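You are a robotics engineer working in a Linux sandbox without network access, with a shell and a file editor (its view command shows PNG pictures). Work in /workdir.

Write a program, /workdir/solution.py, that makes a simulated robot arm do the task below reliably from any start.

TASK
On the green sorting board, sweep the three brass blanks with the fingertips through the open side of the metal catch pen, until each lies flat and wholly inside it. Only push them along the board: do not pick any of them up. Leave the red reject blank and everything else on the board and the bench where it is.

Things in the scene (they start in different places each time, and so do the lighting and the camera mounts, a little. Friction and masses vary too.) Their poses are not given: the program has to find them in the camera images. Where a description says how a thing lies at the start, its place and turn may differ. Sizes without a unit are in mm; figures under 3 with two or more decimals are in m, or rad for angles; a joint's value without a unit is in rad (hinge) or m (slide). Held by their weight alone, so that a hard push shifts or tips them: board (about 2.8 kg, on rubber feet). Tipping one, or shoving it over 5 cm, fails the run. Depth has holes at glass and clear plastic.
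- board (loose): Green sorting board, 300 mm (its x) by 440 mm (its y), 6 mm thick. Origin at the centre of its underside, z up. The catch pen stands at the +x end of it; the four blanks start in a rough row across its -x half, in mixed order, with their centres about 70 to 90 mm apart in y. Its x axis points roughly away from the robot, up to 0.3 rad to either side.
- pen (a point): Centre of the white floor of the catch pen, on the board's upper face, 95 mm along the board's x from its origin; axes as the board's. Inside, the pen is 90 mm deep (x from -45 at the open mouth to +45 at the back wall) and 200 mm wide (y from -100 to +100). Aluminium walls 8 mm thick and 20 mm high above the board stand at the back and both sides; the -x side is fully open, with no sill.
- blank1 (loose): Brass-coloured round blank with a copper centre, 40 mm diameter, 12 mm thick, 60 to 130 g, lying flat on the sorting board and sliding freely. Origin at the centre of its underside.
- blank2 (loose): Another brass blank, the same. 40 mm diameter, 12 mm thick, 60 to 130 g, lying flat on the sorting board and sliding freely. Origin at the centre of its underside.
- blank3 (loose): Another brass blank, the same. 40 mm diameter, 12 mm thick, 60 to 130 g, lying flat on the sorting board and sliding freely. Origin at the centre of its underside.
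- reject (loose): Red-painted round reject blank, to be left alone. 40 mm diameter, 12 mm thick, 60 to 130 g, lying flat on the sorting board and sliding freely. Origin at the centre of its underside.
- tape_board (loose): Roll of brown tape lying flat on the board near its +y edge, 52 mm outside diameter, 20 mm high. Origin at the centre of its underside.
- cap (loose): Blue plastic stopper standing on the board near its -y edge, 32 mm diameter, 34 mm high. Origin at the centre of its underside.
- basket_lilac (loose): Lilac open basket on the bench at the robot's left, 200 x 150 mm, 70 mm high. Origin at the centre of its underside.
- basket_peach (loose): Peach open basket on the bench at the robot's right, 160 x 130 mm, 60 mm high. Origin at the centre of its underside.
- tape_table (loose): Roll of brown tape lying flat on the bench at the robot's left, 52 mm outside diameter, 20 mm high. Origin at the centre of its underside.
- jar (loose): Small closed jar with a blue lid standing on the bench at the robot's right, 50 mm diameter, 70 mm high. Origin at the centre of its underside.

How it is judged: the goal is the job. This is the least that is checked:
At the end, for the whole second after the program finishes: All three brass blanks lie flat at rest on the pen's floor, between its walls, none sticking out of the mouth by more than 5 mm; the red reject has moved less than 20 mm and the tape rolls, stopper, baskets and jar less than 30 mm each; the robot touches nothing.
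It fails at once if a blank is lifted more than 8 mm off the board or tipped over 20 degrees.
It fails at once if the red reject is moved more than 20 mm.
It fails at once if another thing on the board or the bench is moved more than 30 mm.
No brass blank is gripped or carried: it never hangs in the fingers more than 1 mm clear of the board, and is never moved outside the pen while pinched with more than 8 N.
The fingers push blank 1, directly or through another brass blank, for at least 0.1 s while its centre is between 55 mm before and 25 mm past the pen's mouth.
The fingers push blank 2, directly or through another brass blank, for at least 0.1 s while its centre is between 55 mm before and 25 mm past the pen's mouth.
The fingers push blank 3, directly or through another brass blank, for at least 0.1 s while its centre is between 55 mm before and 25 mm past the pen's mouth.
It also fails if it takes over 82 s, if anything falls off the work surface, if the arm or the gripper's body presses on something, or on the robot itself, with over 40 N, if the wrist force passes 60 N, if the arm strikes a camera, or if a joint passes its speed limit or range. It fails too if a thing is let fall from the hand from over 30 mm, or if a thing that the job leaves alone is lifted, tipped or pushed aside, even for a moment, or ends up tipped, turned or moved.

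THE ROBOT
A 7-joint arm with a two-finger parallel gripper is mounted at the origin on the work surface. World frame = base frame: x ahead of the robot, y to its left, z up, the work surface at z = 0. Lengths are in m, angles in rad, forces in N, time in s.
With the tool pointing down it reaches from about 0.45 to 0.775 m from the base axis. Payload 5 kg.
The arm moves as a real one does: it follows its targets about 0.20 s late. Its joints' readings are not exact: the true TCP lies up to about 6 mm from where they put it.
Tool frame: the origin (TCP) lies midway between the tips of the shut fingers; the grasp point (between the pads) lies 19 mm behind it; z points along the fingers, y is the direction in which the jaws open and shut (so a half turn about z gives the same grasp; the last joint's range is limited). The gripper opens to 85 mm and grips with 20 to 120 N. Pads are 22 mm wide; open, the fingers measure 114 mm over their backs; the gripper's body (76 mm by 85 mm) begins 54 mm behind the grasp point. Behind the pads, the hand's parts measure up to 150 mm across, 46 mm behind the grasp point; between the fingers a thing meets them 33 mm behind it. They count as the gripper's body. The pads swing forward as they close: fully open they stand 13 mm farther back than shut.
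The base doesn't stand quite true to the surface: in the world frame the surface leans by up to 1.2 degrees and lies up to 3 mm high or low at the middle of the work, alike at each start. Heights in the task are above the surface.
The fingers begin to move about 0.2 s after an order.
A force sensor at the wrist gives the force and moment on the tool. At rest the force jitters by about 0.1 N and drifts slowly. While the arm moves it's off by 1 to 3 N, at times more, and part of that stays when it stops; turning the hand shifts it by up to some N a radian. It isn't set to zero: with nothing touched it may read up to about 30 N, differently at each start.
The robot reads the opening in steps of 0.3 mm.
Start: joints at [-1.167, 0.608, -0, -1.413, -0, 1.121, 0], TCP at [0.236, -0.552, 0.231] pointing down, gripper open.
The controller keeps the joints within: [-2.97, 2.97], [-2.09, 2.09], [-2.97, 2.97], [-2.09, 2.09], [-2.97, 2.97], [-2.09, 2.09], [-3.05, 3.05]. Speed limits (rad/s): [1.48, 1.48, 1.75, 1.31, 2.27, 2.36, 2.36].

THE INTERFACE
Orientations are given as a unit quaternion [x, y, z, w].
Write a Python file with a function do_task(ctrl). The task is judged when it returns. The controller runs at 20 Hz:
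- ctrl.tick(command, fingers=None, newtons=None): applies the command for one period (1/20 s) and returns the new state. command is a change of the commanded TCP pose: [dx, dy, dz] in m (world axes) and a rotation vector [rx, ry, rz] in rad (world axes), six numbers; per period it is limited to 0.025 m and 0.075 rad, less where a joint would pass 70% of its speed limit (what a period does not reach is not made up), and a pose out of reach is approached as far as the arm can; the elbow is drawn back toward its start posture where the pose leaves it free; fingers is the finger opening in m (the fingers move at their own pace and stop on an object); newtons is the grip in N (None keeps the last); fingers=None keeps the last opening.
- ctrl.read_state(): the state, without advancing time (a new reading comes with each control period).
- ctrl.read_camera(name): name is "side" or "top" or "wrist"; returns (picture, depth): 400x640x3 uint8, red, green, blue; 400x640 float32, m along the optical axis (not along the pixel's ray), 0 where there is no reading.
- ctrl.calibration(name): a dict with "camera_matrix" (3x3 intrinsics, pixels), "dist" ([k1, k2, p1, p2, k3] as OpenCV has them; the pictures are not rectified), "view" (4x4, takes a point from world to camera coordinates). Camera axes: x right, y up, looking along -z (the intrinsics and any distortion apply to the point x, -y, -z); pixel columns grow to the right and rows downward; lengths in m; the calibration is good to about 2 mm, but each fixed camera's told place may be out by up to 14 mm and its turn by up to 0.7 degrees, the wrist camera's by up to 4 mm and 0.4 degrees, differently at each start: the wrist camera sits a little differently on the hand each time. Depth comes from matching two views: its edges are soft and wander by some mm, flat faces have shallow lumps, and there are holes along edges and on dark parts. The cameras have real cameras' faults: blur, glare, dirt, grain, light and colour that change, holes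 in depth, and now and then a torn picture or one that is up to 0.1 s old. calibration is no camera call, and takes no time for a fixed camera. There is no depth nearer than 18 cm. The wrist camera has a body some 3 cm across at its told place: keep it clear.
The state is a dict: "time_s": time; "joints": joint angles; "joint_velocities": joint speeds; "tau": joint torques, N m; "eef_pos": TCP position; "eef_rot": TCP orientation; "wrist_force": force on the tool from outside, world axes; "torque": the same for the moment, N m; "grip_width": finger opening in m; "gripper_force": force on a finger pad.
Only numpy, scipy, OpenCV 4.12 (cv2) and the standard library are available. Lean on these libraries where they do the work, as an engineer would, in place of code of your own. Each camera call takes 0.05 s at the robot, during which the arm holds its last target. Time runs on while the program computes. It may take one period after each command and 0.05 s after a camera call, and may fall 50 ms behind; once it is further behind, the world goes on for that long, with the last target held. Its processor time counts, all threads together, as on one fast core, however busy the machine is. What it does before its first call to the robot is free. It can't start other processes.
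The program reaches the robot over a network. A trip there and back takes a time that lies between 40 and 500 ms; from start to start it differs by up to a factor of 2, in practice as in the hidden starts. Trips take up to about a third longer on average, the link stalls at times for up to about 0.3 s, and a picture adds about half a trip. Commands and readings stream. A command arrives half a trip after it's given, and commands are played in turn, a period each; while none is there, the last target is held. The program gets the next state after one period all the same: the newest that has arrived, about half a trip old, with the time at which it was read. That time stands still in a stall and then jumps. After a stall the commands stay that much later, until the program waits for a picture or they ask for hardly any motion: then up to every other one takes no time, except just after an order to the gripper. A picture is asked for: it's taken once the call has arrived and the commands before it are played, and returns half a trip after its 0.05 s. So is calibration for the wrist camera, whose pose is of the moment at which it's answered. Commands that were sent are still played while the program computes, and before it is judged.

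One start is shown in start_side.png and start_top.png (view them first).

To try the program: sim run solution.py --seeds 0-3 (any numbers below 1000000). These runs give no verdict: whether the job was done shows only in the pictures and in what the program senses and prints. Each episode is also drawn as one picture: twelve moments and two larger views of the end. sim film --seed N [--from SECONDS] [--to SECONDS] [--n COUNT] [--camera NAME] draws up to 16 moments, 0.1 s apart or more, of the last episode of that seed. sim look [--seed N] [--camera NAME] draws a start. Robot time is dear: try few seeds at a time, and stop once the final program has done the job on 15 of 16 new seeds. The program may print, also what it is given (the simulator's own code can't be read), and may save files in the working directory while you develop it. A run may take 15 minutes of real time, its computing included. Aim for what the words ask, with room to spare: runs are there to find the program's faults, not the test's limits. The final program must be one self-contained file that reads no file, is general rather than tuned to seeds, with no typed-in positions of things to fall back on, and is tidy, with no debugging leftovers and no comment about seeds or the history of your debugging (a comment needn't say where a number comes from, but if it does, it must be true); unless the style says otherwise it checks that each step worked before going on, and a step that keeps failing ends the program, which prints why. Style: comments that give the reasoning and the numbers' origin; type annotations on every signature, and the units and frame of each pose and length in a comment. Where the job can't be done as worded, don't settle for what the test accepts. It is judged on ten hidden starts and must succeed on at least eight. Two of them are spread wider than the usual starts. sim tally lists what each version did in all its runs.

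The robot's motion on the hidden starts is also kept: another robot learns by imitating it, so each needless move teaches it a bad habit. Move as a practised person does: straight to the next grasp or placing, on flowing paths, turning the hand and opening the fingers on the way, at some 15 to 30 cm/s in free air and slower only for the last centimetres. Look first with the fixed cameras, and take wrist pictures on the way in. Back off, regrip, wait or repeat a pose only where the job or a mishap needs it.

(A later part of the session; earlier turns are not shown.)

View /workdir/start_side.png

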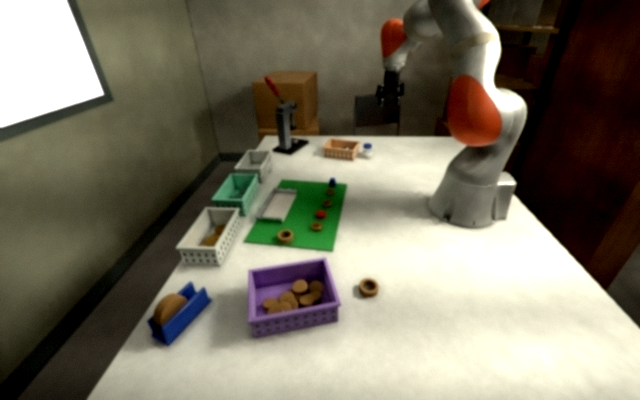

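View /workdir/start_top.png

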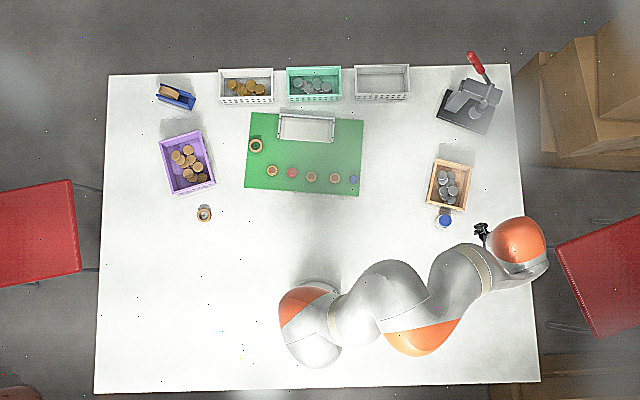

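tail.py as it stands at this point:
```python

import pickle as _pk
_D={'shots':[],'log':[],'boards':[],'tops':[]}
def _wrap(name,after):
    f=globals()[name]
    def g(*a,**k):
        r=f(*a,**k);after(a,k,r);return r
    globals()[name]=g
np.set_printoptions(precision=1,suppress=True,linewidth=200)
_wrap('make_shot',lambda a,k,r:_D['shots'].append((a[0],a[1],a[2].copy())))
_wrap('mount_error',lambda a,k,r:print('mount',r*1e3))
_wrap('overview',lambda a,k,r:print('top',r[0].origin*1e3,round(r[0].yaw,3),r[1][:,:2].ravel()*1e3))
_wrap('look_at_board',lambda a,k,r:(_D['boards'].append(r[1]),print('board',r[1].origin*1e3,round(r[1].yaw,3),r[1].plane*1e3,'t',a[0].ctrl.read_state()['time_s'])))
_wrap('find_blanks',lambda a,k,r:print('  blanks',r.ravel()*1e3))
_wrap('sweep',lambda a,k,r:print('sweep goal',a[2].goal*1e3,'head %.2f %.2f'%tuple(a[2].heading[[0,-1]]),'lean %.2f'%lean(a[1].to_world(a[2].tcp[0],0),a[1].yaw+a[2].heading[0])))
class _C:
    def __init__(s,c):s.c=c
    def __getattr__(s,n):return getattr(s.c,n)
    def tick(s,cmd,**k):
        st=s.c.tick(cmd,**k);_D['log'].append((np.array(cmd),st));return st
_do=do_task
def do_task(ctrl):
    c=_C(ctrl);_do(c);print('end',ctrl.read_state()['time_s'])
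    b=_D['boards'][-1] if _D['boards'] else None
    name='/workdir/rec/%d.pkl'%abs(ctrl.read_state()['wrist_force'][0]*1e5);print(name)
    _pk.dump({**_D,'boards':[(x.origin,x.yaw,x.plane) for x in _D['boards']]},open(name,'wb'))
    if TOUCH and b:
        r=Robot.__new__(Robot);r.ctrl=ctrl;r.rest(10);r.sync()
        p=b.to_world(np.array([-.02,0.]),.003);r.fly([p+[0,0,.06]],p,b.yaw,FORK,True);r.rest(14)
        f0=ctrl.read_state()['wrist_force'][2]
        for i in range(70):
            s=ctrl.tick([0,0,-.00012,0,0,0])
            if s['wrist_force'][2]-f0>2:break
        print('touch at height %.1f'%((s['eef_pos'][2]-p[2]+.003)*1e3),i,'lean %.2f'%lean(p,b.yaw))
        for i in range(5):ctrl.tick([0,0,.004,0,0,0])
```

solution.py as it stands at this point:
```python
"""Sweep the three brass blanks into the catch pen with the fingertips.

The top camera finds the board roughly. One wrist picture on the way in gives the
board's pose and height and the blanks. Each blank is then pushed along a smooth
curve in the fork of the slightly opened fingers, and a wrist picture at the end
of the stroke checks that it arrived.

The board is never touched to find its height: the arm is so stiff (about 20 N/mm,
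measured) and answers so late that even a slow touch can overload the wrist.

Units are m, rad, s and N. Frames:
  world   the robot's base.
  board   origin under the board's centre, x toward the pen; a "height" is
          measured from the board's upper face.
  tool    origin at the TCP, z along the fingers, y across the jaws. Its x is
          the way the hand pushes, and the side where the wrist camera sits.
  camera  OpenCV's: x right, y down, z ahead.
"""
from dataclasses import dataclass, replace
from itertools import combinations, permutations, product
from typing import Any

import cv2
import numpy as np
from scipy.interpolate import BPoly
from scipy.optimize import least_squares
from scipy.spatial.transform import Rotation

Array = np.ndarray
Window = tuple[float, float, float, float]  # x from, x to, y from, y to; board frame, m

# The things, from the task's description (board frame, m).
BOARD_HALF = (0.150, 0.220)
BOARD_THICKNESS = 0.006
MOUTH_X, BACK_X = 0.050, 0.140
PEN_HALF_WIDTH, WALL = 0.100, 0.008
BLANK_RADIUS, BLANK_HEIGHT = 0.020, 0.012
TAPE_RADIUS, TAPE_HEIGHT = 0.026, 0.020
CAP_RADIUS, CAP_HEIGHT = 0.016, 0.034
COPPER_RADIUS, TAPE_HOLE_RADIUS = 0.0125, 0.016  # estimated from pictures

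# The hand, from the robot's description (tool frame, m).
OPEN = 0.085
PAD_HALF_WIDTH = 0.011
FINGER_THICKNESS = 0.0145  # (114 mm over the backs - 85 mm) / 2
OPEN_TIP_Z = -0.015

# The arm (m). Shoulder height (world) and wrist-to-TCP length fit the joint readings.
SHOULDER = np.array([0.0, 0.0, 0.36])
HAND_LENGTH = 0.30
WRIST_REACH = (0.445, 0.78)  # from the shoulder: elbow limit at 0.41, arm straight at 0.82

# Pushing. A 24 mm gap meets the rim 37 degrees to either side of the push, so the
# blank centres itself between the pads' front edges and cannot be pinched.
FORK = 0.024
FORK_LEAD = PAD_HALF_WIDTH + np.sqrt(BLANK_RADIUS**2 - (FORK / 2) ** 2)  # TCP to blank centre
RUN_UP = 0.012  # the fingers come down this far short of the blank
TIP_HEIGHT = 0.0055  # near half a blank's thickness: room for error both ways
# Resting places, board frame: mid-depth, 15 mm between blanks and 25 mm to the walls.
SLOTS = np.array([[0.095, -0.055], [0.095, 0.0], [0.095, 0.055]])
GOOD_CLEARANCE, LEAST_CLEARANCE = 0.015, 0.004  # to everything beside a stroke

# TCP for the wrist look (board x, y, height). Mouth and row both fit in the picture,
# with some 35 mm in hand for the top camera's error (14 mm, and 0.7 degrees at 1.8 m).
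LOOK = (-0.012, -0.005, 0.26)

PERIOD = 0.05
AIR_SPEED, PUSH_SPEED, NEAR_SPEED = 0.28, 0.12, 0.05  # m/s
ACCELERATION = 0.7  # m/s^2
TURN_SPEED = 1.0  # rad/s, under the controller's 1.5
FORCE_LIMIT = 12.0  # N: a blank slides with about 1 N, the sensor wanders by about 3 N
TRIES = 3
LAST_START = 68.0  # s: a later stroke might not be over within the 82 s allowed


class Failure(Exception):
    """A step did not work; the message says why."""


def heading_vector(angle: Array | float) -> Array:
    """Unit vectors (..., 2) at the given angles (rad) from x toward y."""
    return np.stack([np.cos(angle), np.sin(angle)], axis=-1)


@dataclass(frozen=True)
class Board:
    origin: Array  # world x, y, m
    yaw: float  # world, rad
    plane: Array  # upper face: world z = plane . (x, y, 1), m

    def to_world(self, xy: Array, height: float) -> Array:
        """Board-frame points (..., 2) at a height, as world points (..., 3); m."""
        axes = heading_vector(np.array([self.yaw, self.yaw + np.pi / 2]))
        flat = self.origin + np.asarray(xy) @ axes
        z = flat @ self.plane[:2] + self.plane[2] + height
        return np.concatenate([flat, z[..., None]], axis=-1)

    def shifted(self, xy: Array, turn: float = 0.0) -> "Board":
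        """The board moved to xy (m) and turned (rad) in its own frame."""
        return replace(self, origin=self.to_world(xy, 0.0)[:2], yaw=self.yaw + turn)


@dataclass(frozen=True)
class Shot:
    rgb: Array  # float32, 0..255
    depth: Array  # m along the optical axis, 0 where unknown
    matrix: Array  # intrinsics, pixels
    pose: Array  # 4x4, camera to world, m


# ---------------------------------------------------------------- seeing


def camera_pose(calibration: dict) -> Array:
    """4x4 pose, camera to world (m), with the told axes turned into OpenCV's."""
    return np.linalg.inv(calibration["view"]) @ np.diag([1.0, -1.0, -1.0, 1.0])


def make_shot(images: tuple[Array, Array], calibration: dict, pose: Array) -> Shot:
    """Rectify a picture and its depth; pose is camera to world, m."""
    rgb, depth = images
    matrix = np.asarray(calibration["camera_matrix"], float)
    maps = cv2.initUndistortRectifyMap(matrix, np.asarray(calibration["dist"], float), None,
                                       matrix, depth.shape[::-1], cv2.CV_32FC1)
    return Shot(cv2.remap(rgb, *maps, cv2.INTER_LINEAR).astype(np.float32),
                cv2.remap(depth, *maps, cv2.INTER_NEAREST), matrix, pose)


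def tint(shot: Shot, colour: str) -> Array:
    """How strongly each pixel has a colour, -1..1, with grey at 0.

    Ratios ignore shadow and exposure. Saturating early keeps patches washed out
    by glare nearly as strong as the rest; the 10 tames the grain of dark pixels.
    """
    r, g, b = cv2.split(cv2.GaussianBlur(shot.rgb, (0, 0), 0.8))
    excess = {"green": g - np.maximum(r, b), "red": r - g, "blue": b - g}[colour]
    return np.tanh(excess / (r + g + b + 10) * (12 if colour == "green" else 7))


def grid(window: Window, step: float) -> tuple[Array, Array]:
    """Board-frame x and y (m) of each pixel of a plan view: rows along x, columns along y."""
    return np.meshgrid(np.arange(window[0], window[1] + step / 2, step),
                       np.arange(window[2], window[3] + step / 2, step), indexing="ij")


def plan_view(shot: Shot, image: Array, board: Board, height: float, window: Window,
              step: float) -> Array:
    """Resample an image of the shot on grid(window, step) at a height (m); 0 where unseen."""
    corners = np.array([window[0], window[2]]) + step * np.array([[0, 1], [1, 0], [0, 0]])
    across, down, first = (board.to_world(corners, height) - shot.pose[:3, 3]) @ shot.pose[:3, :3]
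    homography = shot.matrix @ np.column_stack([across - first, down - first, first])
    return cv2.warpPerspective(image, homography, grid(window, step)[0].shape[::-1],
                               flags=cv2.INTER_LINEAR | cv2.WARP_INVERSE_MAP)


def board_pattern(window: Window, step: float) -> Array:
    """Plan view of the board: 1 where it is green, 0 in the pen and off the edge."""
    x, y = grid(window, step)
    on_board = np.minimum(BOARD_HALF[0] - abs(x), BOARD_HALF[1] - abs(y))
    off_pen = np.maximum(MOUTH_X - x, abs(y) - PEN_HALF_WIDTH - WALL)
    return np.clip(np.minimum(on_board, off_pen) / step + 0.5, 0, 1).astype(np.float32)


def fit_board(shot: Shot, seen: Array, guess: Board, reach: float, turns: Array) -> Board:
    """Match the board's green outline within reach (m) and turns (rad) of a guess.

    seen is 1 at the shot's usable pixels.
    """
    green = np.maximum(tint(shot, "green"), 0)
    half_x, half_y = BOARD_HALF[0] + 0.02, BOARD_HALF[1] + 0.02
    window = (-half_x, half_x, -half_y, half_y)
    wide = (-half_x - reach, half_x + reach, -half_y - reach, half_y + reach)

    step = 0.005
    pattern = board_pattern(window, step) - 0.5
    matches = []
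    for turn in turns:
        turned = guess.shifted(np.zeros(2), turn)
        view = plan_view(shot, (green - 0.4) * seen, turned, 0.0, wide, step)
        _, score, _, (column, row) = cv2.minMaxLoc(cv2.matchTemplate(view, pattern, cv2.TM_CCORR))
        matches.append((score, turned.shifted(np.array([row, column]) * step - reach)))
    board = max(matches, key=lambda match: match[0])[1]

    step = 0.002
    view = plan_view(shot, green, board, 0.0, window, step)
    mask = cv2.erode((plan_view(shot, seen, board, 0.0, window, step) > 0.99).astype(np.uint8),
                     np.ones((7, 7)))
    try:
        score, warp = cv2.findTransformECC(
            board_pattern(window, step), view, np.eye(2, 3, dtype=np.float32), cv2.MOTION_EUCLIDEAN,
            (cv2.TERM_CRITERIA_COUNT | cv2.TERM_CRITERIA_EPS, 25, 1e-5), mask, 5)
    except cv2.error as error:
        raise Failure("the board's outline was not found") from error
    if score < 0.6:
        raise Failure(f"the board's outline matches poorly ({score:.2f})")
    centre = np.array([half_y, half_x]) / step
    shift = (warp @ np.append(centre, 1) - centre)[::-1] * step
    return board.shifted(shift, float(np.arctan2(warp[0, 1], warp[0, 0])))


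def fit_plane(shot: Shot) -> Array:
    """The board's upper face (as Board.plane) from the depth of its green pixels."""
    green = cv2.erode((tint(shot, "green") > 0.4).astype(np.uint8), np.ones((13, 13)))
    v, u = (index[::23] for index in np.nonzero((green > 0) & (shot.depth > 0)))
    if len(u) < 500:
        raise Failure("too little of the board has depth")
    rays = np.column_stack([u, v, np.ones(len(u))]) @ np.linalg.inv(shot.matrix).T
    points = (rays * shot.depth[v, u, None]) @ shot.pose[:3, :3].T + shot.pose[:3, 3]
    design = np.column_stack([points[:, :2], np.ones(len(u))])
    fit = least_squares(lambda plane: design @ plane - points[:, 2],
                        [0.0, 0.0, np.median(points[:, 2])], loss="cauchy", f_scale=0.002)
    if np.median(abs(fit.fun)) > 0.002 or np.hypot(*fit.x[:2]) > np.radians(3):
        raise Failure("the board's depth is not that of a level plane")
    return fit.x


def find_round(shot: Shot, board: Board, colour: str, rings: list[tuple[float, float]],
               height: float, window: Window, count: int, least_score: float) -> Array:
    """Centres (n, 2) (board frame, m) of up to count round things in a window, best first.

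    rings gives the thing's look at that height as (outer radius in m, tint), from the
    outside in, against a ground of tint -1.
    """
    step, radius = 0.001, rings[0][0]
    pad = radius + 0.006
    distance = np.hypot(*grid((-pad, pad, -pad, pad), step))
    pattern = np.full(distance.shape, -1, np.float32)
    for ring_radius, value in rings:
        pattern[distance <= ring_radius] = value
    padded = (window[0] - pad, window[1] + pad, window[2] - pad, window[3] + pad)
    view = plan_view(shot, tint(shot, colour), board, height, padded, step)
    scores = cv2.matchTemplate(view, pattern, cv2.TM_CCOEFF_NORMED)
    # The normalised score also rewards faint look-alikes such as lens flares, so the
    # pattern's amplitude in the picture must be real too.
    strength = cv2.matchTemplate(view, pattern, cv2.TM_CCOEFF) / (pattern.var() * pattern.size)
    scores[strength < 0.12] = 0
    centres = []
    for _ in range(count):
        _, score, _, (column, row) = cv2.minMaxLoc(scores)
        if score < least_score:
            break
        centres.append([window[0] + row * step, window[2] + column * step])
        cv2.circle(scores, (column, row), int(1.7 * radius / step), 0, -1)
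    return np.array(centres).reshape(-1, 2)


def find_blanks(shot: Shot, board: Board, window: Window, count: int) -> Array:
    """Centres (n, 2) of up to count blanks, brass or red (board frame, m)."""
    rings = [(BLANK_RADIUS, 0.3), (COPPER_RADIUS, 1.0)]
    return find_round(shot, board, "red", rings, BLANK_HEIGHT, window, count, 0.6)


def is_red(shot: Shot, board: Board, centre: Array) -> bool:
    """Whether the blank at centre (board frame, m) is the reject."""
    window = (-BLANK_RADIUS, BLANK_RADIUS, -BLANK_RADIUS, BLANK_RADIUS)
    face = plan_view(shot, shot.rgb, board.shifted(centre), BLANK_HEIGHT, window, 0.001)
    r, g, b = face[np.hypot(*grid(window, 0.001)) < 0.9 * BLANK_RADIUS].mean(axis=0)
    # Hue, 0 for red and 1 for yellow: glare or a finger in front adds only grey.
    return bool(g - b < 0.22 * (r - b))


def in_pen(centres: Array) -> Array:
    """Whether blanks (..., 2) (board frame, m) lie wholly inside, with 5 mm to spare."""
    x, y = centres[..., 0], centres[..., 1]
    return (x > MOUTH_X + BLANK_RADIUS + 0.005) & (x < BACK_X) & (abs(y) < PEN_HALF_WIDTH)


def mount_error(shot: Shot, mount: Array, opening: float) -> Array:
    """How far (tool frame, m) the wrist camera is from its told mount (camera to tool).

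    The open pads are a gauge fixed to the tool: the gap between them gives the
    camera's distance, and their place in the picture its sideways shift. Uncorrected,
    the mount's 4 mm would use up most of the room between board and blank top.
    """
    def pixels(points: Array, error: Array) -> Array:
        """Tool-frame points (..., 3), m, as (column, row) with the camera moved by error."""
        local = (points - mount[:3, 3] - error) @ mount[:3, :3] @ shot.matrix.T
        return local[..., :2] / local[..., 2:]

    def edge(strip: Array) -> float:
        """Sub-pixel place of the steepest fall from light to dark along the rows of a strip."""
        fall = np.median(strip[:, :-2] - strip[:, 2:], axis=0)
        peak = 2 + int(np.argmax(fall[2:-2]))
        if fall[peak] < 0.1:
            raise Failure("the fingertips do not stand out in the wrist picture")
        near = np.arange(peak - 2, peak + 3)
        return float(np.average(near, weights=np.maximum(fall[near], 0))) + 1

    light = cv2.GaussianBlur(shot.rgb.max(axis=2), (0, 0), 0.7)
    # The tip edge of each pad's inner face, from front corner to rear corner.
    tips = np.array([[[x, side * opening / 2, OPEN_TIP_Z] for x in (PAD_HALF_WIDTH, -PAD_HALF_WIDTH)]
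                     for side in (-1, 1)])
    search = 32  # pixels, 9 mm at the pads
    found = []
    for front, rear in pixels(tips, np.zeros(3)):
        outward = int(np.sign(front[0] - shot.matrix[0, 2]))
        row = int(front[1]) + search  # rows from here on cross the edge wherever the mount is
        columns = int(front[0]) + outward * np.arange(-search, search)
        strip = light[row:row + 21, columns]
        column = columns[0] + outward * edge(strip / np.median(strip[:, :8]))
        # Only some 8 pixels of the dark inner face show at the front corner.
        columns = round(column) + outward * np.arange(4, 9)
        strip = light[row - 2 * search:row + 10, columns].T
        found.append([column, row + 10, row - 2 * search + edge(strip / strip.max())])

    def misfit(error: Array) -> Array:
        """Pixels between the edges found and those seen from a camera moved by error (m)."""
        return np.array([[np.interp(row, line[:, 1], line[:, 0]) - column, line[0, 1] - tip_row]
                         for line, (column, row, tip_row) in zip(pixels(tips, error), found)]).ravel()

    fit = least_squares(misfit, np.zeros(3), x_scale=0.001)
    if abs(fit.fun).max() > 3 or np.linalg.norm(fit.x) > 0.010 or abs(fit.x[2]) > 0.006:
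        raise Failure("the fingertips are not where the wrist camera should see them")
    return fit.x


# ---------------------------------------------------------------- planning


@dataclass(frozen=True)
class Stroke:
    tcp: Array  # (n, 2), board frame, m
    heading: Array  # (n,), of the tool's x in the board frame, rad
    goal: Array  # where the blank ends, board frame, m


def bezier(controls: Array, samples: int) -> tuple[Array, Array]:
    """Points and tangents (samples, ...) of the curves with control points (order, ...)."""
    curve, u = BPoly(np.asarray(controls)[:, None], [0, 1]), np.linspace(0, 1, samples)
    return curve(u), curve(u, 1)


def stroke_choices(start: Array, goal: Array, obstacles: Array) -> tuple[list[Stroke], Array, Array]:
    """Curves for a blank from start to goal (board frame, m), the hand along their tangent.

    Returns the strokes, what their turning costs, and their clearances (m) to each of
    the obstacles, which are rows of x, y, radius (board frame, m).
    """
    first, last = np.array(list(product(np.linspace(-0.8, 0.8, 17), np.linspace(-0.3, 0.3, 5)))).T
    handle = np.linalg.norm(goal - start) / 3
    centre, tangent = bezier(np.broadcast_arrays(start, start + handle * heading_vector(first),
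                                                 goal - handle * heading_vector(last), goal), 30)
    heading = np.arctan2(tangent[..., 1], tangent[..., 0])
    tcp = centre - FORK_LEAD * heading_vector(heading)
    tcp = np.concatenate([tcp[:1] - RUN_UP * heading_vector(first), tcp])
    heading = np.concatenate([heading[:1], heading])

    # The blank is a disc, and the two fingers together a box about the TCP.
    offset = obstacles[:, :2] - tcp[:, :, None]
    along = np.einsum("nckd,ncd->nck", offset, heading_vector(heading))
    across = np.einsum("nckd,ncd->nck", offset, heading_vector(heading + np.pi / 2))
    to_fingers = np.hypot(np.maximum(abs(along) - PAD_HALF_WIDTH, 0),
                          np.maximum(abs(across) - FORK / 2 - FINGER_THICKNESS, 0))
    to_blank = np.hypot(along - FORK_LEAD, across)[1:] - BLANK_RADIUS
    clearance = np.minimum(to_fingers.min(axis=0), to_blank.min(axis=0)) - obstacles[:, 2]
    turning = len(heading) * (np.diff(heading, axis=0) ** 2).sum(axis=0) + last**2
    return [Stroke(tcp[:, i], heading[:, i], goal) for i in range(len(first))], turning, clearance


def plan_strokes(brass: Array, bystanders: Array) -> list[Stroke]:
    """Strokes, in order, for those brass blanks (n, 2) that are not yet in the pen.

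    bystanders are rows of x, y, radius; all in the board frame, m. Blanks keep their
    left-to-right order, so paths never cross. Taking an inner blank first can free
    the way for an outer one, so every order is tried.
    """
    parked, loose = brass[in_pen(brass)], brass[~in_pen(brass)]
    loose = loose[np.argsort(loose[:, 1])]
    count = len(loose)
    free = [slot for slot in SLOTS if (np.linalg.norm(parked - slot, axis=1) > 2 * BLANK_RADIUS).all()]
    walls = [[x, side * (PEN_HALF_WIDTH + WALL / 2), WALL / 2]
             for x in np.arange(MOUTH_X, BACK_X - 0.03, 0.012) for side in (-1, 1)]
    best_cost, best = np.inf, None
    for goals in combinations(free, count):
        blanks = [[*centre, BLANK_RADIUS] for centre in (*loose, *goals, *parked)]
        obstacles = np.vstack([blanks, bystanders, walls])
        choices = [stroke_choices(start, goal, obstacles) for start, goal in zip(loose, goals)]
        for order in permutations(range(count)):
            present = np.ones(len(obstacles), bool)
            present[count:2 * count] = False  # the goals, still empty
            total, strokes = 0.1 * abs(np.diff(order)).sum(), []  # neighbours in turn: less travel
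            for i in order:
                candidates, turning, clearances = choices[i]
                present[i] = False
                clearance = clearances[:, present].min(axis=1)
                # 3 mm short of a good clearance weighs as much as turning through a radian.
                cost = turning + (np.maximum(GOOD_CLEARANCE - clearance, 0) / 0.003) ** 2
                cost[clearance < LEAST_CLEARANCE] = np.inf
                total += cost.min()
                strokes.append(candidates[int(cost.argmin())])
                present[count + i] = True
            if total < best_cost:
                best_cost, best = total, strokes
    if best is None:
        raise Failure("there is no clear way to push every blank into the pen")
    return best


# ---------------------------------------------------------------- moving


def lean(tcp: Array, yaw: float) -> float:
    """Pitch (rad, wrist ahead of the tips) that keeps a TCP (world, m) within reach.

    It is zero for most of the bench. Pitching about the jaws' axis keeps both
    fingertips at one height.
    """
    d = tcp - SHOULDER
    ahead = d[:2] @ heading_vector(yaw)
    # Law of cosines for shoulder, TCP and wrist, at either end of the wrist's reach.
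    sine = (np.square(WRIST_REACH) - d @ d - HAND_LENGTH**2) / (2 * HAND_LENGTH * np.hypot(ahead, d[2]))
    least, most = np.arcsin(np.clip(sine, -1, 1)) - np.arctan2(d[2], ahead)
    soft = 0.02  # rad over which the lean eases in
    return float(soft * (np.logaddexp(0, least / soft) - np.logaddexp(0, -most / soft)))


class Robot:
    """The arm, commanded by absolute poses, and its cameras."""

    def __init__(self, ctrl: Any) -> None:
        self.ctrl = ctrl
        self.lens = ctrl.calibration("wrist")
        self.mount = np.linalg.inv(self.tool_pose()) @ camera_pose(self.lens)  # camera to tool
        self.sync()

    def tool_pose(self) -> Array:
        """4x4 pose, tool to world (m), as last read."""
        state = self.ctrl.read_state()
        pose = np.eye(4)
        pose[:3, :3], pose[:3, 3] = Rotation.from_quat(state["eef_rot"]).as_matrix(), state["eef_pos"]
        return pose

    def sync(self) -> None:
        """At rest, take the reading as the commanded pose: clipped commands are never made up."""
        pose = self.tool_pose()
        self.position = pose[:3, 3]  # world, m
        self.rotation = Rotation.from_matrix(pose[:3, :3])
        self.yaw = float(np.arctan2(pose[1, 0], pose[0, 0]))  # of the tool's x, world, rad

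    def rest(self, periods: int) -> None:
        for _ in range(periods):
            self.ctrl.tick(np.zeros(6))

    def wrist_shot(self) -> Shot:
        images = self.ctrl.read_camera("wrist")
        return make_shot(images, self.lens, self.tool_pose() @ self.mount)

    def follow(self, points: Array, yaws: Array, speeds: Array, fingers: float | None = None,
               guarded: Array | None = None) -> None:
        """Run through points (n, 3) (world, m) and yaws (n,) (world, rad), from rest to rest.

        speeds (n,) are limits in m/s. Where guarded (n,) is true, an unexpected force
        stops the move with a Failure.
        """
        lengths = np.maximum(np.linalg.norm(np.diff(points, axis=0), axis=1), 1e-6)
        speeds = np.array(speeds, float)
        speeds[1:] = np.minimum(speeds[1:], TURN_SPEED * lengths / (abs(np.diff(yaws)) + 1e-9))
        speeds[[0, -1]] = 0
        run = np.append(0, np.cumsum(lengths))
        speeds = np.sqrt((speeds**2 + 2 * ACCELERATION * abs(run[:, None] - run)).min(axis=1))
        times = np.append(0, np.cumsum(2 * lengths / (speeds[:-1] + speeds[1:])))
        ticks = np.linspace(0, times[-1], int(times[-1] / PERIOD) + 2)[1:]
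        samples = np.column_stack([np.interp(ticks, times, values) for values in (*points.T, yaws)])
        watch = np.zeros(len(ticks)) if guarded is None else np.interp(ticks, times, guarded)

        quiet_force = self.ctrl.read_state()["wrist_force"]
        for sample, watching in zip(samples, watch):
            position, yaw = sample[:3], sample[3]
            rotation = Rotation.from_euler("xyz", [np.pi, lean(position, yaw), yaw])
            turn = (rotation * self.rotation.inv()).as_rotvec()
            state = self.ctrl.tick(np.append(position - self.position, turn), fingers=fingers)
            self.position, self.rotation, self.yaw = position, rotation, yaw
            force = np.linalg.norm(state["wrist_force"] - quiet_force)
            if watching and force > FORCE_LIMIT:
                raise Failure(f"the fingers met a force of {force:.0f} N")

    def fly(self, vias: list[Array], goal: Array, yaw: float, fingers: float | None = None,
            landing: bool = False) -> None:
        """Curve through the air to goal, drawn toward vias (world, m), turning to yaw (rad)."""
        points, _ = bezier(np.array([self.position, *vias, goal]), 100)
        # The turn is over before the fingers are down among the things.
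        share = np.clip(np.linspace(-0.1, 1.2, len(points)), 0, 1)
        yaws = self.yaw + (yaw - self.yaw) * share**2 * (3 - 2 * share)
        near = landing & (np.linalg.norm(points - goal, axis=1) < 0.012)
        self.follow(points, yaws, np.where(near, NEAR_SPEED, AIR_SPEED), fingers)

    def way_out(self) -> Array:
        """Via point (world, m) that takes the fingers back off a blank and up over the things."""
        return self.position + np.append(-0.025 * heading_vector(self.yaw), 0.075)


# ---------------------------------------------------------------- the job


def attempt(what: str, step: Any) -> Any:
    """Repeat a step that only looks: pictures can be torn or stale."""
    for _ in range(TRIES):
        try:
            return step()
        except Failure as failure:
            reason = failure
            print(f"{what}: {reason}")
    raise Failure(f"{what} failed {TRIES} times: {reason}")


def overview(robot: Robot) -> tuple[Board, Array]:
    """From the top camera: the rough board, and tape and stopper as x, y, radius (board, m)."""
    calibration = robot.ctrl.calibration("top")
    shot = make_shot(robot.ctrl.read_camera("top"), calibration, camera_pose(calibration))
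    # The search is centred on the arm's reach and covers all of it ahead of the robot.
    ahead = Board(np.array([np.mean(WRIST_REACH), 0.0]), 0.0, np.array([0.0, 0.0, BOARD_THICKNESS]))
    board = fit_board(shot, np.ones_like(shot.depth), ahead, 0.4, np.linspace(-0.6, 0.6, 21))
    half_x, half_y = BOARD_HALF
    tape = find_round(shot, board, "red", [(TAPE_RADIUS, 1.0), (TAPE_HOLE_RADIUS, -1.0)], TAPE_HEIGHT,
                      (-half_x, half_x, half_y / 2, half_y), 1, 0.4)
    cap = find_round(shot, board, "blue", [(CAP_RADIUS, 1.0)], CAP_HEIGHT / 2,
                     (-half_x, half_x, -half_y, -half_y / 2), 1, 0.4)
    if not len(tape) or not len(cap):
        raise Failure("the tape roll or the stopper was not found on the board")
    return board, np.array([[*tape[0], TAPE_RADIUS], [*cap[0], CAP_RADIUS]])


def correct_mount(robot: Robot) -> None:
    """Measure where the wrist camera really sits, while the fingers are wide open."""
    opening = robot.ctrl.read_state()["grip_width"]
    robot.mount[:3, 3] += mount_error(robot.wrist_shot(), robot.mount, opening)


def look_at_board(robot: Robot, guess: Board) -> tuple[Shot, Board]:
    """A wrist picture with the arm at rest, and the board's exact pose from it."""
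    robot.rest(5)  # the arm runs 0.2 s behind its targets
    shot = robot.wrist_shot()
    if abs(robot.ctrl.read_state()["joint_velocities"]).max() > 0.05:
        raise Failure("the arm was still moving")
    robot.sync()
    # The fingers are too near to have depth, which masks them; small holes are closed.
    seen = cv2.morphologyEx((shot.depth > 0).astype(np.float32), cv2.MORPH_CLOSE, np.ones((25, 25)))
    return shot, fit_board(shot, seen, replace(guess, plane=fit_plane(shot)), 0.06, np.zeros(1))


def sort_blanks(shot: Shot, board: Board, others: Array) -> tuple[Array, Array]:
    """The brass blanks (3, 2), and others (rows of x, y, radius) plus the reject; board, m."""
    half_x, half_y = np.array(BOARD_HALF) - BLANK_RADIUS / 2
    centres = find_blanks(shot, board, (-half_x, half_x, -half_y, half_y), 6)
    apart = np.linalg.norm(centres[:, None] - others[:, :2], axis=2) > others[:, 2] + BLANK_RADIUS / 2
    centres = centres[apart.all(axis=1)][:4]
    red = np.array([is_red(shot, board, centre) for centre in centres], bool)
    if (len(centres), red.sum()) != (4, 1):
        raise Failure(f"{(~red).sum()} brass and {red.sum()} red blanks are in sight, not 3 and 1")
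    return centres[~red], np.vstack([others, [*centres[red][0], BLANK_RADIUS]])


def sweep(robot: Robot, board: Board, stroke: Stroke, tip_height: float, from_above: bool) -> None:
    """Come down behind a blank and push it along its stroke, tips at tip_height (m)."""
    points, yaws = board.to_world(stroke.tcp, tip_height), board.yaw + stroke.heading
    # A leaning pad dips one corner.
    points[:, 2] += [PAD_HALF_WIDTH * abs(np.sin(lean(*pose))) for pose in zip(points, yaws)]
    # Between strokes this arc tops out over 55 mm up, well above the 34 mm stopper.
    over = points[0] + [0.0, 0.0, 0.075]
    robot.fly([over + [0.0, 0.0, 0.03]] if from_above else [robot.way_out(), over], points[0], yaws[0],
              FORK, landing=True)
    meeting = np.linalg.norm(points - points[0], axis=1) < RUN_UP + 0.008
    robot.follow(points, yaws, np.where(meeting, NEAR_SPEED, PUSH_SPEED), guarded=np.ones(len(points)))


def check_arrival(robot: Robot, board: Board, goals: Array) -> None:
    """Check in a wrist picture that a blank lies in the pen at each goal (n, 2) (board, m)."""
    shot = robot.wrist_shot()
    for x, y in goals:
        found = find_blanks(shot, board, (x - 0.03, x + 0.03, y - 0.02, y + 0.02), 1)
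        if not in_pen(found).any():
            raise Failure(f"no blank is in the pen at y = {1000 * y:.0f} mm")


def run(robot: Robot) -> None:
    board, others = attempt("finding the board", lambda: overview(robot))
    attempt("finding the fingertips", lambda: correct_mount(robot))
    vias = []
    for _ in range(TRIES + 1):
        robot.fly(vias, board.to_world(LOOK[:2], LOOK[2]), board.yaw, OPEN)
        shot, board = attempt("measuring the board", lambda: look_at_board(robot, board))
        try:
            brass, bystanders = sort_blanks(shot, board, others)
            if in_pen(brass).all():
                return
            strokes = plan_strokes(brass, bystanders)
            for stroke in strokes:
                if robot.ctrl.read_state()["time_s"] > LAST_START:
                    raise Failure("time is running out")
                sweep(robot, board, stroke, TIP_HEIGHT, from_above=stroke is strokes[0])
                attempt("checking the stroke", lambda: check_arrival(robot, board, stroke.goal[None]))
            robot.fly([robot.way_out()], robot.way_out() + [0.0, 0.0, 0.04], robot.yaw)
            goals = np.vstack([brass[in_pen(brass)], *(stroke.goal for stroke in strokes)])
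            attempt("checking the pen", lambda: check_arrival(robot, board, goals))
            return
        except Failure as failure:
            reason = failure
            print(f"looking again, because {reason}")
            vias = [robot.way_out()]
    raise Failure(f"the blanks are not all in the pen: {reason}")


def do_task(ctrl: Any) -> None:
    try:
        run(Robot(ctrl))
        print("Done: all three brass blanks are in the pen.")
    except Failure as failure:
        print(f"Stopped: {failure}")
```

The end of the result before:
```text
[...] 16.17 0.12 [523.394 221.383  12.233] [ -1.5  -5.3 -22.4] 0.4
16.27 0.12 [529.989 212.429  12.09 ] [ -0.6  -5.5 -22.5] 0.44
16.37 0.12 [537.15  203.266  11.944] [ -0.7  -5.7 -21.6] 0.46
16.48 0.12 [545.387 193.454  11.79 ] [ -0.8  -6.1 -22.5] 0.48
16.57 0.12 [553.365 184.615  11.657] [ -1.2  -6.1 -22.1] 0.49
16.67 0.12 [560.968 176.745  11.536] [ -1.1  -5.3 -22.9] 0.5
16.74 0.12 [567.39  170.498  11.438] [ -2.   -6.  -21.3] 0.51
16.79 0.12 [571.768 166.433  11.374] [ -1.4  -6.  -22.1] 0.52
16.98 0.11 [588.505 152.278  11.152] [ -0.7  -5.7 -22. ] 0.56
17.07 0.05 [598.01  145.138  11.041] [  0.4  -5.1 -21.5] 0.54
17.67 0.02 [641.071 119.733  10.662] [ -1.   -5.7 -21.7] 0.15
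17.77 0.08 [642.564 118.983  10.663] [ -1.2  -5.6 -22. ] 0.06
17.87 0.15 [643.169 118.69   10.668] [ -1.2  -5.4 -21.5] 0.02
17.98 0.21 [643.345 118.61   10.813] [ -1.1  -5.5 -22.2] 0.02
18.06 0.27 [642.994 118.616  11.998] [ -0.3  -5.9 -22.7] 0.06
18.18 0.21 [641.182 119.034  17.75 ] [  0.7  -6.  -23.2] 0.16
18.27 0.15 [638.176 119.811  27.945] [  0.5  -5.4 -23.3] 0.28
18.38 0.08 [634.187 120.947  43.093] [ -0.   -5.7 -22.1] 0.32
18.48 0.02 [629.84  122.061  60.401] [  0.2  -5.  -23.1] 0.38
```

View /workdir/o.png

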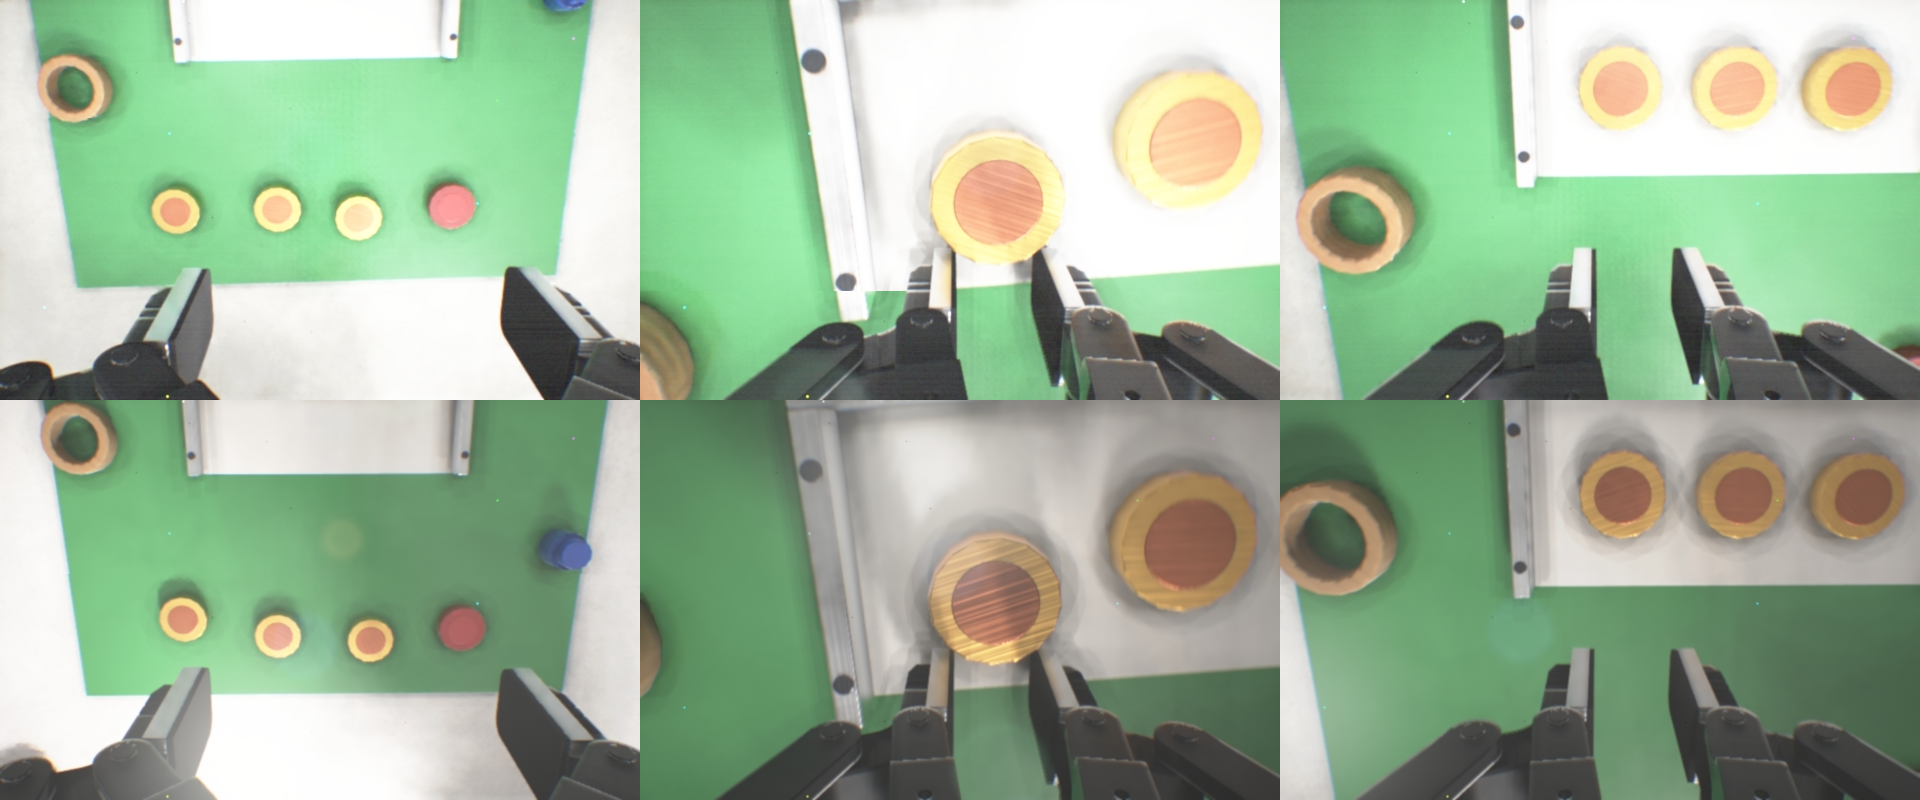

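```bash
cd /workdir; python3 - <<'E'
s=open('solution.py').read()
def rep(a,b):
    global s
    assert s.count(a)==1,a
    s=s.replace(a,b)
rep("from dataclasses","from collections.abc import Callable\nfrom dataclasses")
rep("from typing import Any\n","from typing import Any, TypeVar\n")
rep("Array = np.ndarray\n","Array = np.ndarray\nResult = TypeVar(\"Result\")\n")
rep("""15 mm between blanks and 25 mm to the walls.
SLOTS = np.array([[0.095, -0.055], [0.095, 0.0], [0.095, 0.055]])
GOOD_CLEARANCE, LEAST_CLEARANCE = 0.015, 0.004""","""13 mm between blanks, 25 mm or more to the walls.
SLOTS = np.array([[0.095, -0.053], [0.095, 0.0], [0.095, 0.053]])
GOOD_CLEARANCE, LEAST_CLEARANCE = 0.013, 0.003""")
rep("""LOOK = (-0.012, -0.005, 0.26)
""","""LOOK = (-0.012, -0.005, 0.26)
SECOND_LOOK = (0.025, -0.005, 0.30)  # after a mishap the inside of the pen must show too
CLEAR_Z = 0.07  # world: above this the fingers can open without touching anything
""")
rep("LAST_START = 68.0  # s: a later stroke might not be over within the 82 s allowed","LAST_START = 58.0  # s: three strokes and a look take under 20 of the 82 s allowed")
rep('''message says why."""

''','''message says why."""


class Blocked(Failure):
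    """The fingers met something that does not slide like a blank."""

''')
rep('''def is_red(''','''def find_clutter(shot: Shot, board: Board) -> dict[str, Array]:
    """Tape roll and stopper, if in sight near their edges, as x, y, radius (board frame, m)."""
    half_x, half_y = BOARD_HALF
    inner = half_y - 0.065
    tape = find_round(shot, board, "red", [(TAPE_RADIUS, 1.0), (TAPE_HOLE_RADIUS, -1.0)], TAPE_HEIGHT,
                      (-half_x, half_x, inner, half_y), 1, 0.45)
    cap = find_round(shot, board, "blue", [(CAP_RADIUS, 1.0)], CAP_HEIGHT / 2,
                     (-half_x, half_x, -half_y, -inner), 1, 0.45)
    things = {"tape": (tape, TAPE_RADIUS), "stopper": (cap, CAP_RADIUS)}
    return {name: np.append(found[0], radius) for name, (found, radius) in things.items() if len(found)}


def is_red(''')
a=s.index("    def follow(");b=s.index("        quiet_force =")
s=s[:a]+'''    def follow(self, points: Array, yaws: Array, speeds: Array, fingers: float | None = None,
               guarded: bool = False) -> None:
        """Run through points (n, 3) (world, m) and yaws (n,) (world, rad), from rest to rest.

        speeds (n,) are limits in m/s. The opening fingers (m) is ordered only high up.
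        A guarded move raises Blocked when it meets an unexpected force.
        """
        given = np.append(0, np.cumsum(np.linalg.norm(np.diff(points, axis=0), axis=1) + 1e-9))
        run, step = np.linspace(0, given[-1], 300, retstep=True)
        *path, limits = (np.interp(run, given, values) for values in (*points.T, yaws, speeds))
        limits = np.minimum(limits, TURN_SPEED / (abs(np.gradient(path[3], step)) + 1e-9))
        limits[[0, -1]] = 0
        # The fastest speeds from which every limit, ahead or behind, is within the acceleration.
        limits = np.sqrt((limits**2 + 2 * ACCELERATION * abs(run[:, None] - run)).min(axis=1))
        times = np.append(0, np.cumsum(2 * step / (limits[:-1] + limits[1:])))
        ticks = np.linspace(0, times[-1], int(times[-1] / PERIOD) + 2)[1:]
        samples = np.column_stack([np.interp(ticks, times, values) for values in path])

'''+s[b:]
rep("for sample, watching in zip(samples, watch):","for sample in samples:")
rep("""turn), fingers=fingers)""","""turn),
                                   fingers=fingers if position[2] > CLEAR_Z else None)""")
rep("""if watching and force > FORCE_LIMIT:
                raise Failure(""","""if guarded and force > FORCE_LIMIT:
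                raise Blocked(""")
rep("guarded=np.ones(len(points)))","guarded=True)")
rep("def attempt(what: str, step: Any) -> Any:","def attempt(what: str, step: Callable[[], Result]) -> Result:")
a=s.index("def overview(");b=s.index("def correct_mount")
s=s[:a]+'''def overview(robot: Robot) -> tuple[Board, dict[str, Array]]:
    """From the top camera: the board's rough pose, and the clutter on it (see find_clutter)."""
    calibration = robot.ctrl.calibration("top")
    shot = make_shot(robot.ctrl.read_camera("top"), calibration, camera_pose(calibration))
    # The search covers all of the arm's reach ahead of the robot, and twice the usual turn.
    ahead = Board(np.array([np.mean(WRIST_REACH), 0.0]), 0.0, np.array([0.0, 0.0, BOARD_THICKNESS]))
    board = fit_board(shot, np.ones_like(shot.depth), ahead, 0.4, np.linspace(-0.6, 0.6, 21))
    return board, find_clutter(shot, board)


'''+s[b:]
rep('''    if abs(robot.ctrl.read_state()["joint_velocities"]).max() > 0.05:
        raise Failure("the arm was still moving")
    robot.sync()
''','''    target = robot.position
    robot.sync()
    if np.linalg.norm(robot.position - target) > 0.004:
        raise Failure("the arm had not come to rest at its target")
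''')
a=s.index("def sort_blanks(");b=s.index("    half_x, half_y = np.array(BOARD_HALF) -")
s=s[:a]+'''def sort_things(shot: Shot, board: Board, clutter: dict[str, Array]) -> tuple[Array, Array]:
    """The brass blanks (3, 2), and what to leave alone as rows of x, y, radius (board, m).

    The wrist sees tape and stopper at a slant, so it only fills in what the top camera missed.
    """
    if len(clutter) < 2:
        clutter = find_clutter(shot, board) | clutter
    if len(clutter) < 2:
        raise Failure("the tape roll or the stopper is not in sight")
    others = np.array(list(clutter.values()))
'''+s[b:]
a=s.index("def run(");b=s.index("def do_task")
s=s[:a]+'''def sweep_all(robot: Robot, board: Board, strokes: list[Stroke], parked: Array, tip_height: float) -> None:
    """Make and check each stroke, then lift away and check them all, parked (n, 2) (board, m) too."""
    for stroke in strokes:
        sweep(robot, board, stroke, tip_height, from_above=stroke is strokes[0])
        # The hand has to stop here anyway, so the picture costs no extra halt.
        attempt("checking the stroke", lambda: check_arrival(robot, board, stroke.goal[None]))
    robot.fly([robot.way_out()], robot.way_out() + [0.0, 0.0, 0.05], robot.yaw)
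    robot.rest(5)
    goals = np.vstack([parked, *(stroke.goal for stroke in strokes)])
    attempt("checking the pen", lambda: check_arrival(robot, board, goals))


def run(robot: Robot) -> None:
    board, clutter = attempt("finding the board", lambda: overview(robot))
    attempt("finding the fingertips", lambda: correct_mount(robot))
    look, tip_height = LOOK, TIP_HEIGHT
    for round_number in range(TRIES + 1):
        vias = [robot.way_out()] if robot.position[2] < CLEAR_Z else []
        robot.fly(vias, board.to_world(look[:2], look[2]), board.yaw, OPEN)
        shot, board = attempt("measuring the board", lambda: look_at_board(robot, board))
        look = SECOND_LOOK
        try:
            brass, bystanders = sort_things(shot, board, clutter)
            if in_pen(brass).all():
                return
            strokes = plan_strokes(brass, bystanders)
        except Failure as failure:
            print(f"reading the board: {failure}")
            continue
        if round_number == TRIES or robot.ctrl.read_state()["time_s"] > LAST_START:
            break
        try:
            sweep_all(robot, board, strokes, brass[in_pen(brass)], tip_height)
            return
        except Failure as failure:
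            print(f"sweeping: {failure}")
            # Tips that rubbed were too low; tips that lost their blank were too high.
            tip_height += 0.002 if isinstance(failure, Blocked) else -0.0015
    raise Failure("out of tries or time after the mishaps above; the blanks were not all seen in the pen")


'''+s[b:]
open('solution.py','w').write(s)
t=open('tail.py').read().replace("r[1][:,:2].ravel()*1e3","{k:v[:2]*1e3 for k,v in r[1].items()}");open('tail.py','w').write(t)
E
mkdir -p looks; time (for s in $(seq 100 159); do for c in top wrist; do sim look --seed $s --camera $c >/dev/null; mv pics/look_$s.png looks/${c}_$s.png; done; done)
cat > t3.py <<'E'
import pickle,numpy as np,cv2,time,types
import solution as S
from scipy.spatial.transform import Rotation as R
np.set_printoptions(precision=1,suppress=True,linewidth=200)
d=pickle.load(open('data/p0.pkl','rb'));c=d['top'][1];cw=d['wrist'][1];s=d['s']
T=np.eye(4);T[:3,:3]=R.from_quat(s['eef_rot']).as_matrix();T[:3,3]=s['eef_pos'];M=np.linalg.inv(T)@S.camera_pose(cw)
L=lambda n:(cv2.imread(f'looks/{n}.png')[...,::-1].copy(),np.ones((400,640),'f4'))
es=[]
for k in range(100,160):
    im=L(f'top_{k}');o=f'{k} '
    try:
        b,cl=S.overview(types.SimpleNamespace(ctrl=types.SimpleNamespace(calibration=lambda n:c,read_camera=lambda n:im)))
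        o+=f'{b.origin*1e3} {b.yaw:.2f} {[v[:2]*1e3 for v in cl.values()]}'.replace('array','')
        br,by=S.sort_things(S.make_shot(im,c,S.camera_pose(c)),b,cl)
        t=time.process_time();st=S.plan_strokes(br,by);o+=f' plan {time.process_time()-t:.2f}'
        o+=str([round(float(x.heading[0]),1) for x in st])+' cl %.0f'%min((np.linalg.norm(x.tcp[:,None]-by[:,:2],axis=2)-by[:,2]-.0265).min()*1e3 for x in st)
    except S.Failure as e:o+=' FAIL '+str(e)
    try: e=S.mount_error(S.make_shot(L(f'wrist_{k}'),cw,None),M,.0854)*1e3;es.append(e);o+=f' mount {e}'
    except S.Failure as e:o+=' FAIL '+str(e)
    print(o)
print(np.mean(es,0),np.std(es,0))
E
OMP_NUM_THREADS=1 python3 t3.py
```

```text
mv: cannot stat 'pics/look_100.png': No such file or directory
mv: cannot stat 'pics/look_100.png': No such file or directory
mv: cannot stat 'pics/look_101.png': No such file or directory
mv: cannot stat 'pics/look_101.png': No such file or directory
mv: cannot stat 'pics/look_102.png': No such file or directory
mv: cannot stat 'pics/look_102.png': No such file or directory
mv: cannot stat 'pics/look_103.png': No such file or directory
mv: cannot stat 'pics/look_103.png': No such file or directory
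mv: cannot stat 'pics/look_104.png': No such file or directory
mv: cannot stat 'pics/look_104.png': No such file or directory
mv: cannot stat 'pics/look_105.png': No such file or directory
mv: cannot stat 'pics/look_105.png': No such file or directory
mv: cannot stat 'pics/look_106.png': No such file or directory
mv: cannot stat 'pics/look_106.png': No such file or directory
mv: cannot stat 'pics/look_107.png': No such file or directory
mv: cannot stat 'pics/look_107.png': No such file or directory
mv: cannot stat 'pics/look_108.png': No such file or directory
mv: cannot stat 'pics/look_108.png': No such file or directory
mv: cannot stat 'pics/look_109.png': No such file or directory
mv: cannot stat 'pics/look_109.png': No such file or directory
mv: cannot stat 'pics/look_110.png': No such file or directory
mv: cannot stat 'pics/look_110.png': No such file or directory
mv: cannot stat 'pics/look_111.png': No such file or directory
mv: cannot stat 'pics/look_111.png': No such file or directory
mv: cannot stat 'pics/look_112.png': No such file or directory
mv: cannot stat 'pics/look_112.png': No such file or directory
mv: cannot stat 'pics/look_113.png': No such file or directory
mv: cannot stat 'pics/look_113.png': No such file or directory
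mv: cannot stat 'pics/look_114.png': No such file or directory
mv: cannot stat 'pics/look_114.png': No such file or directory
mv: cannot stat 'pics/look_115.png': No such file or directory
mv: cannot stat 'pics/look_115.png': No such file or directory
mv: cannot stat 'pics/look_116.png': No such file or directory
mv: cannot stat 'pics/look_116.png': No such file or directory
mv: cannot stat 'pics/look_117.png': No such file or directory
mv: cannot stat 'pics/look_117.png': No such file or directory
mv: cannot stat 'pics/look_118.png': No such file or directory
mv: cannot stat 'pics/look_118.png': No such file or directory
mv: cannot stat 'pics/look_119.png': No such file or directory
mv: cannot stat 'pics/look_119.png': No such file or directory
mv: cannot stat 'pics/look_120.png': No such file or directory
mv: cannot stat 'pics/look_120.png': No such file or directory
mv: cannot stat 'pics/look_121.png': No such file or directory
mv: cannot stat 'pics/look_121.png': No such file or directory
mv: cannot stat 'pics/look_122.png': No such file or directory
mv: cannot stat 'pics/look_122.png': No such file or directory
mv: cannot stat 'pics/look_123.png': No such file or directory
mv: cannot stat 'pics/look_123.png': No such file or directory
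mv: cannot stat 'pics/look_124.png': No such file or directory
mv: cannot stat 'pics/look_124.png': No such file or directory
mv: cannot stat 'pics/look_125.png': No such file or directory
mv: cannot stat 'pics/look_125.png': No such file or directory
mv: cannot stat 'pics/look_126.png': No such file or directory
mv: cannot stat 'pics/look_126.png': No such file or directory
mv: cannot stat 'pics/look_127.png': No such file or directory
mv: cannot stat 'pics/look_127.png': No such file or directory
mv: cannot stat 'pics/look_128.png': No such file or directory
mv: cannot stat 'pics/look_128.png': No such file or directory
mv: cannot stat 'pics/look_129.png': No such file or directory
mv: cannot stat 'pics/look_129.png': No such file or directory
mv: cannot stat 'pics/look_130.png': No such file or directory
mv: cannot stat 'pics/look_130.png': No such file or directory
mv: cannot stat 'pics/look_131.png': No such file or directory
mv: cannot stat 'pics/look_131.png': No such file or directory
mv: cannot stat 'pics/look_132.png': No such file or directory
mv: cannot stat 'pics/look_132.png': No such file or directory
mv: cannot stat 'pics/look_133.png': No such file or directory
mv: cannot stat 'pics/look_133.png': No such file or directory
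mv: cannot stat 'pics/look_134.png': No such file or directory
mv: cannot stat 'pics/look_134.png': No such file or directory
mv: cannot stat 'pics/look_135.png': No such file or directory
mv: cannot stat 'pics/look_135.png': No such file or directory
mv: cannot stat 'pics/look_136.png': No such file or directory
mv: cannot stat 'pics/look_136.png': No such file or directory
mv: cannot stat 'pics/look_137.png': No such file or directory
mv: cannot stat 'pics/look_137.png': No such file or directory
mv: cannot stat 'pics/look_138.png': No such file or directory
mv: cannot stat 'pics/look_138.png': No such file or directory
mv: cannot stat 'pics/look_139.png': No such file or directory
mv: cannot stat 'pics/look_139.png': No such file or directory
mv: cannot stat 'pics/look_140.png': No such file or directory
mv: cannot stat 'pics/look_140.png': No such file or directory
mv: cannot stat 'pics/look_141.png': No such file or directory
mv: cannot stat 'pics/look_141.png': No such file or directory
mv: cannot stat 'pics/look_142.png': No such file or directory
mv: cannot stat 'pics/look_142.png': No such file or directory
mv: cannot stat 'pics/look_143.png': No such file or directory
mv: cannot stat 'pics/look_143.png': No such file or directory
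mv: cannot stat 'pics/look_144.png': No such file or directory
mv: cannot stat 'pics/look_144.png': No such file or directory
mv: cannot stat 'pics/look_145.png': No such file or directory
mv: cannot stat 'pics/look_145.png': No such file or directory
mv: cannot stat 'pics/look_146.png': No such file or directory
mv: cannot stat 'pics/look_146.png': No such file or directory
mv: cannot stat 'pics/look_147.png': No such file or directory
mv: cannot stat 'pics/look_147.png': No such file or directory
mv: cannot stat 'pics/look_148.png': No such file or directory
mv: cannot stat 'pics/look_148.png': No such file or directory
mv: cannot stat 'pics/look_149.png': No such file or directory
mv: cannot stat 'pics/look_149.png': No such file or directory
mv: cannot stat 'pics/look_150.png': No such file or directory
mv: cannot stat 'pics/look_150.png': No such file or directory
mv: cannot stat 'pics/look_151.png': No such file or directory
mv: cannot stat 'pics/look_151.png': No such file or directory
mv: cannot stat 'pics/look_152.png': No such file or directory
mv: cannot stat 'pics/look_152.png': No such file or directory
mv: cannot stat 'pics/look_153.png': No such file or directory
mv: cannot stat 'pics/look_153.png': No such file or directory
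mv: cannot stat 'pics/look_154.png': No such file or directory
mv: cannot stat 'pics/look_154.png': No such file or directory
mv: cannot stat 'pics/look_155.png': No such file or directory
mv: cannot stat 'pics/look_155.png': No such file or directory
mv: cannot stat 'pics/look_156.png': No such file or directory
mv: cannot stat 'pics/look_156.png': No such file or directory
mv: cannot stat 'pics/look_157.png': No such file or directory
mv: cannot stat 'pics/look_157.png': No such file or directory
mv: cannot stat 'pics/look_158.png': No such file or directory
mv: cannot stat 'pics/look_158.png': No such file or directory
mv: cannot stat 'pics/look_159.png': No such file or directory
mv: cannot stat 'pics/look_159.png': No such file or directory

real	2m45.936s
user	0m3.754s
sys	0m1.058s
[ WARN:0@0.607] global loadsave.cpp:275 findDecoder imread_('looks/top_100.png'): can't open/read file: check file path/integrity
Traceback (most recent call last):
  File "/workdir/t3.py", line 10, in <module>
    im=L(f'top_{k}');o=f'{k} '
  File "/workdir/t3.py", line 7, in <lambda>
    L=lambda n:(cv2.imread(f'looks/{n}.png')[...,::-1].copy(),np.ones((400,640),'f4'))
                ~~~~~~~~~~~~~~~~~~~~~~~~~~~~^^^^^^^^^^
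TypeError: 'NoneType' object is not subscriptable
```

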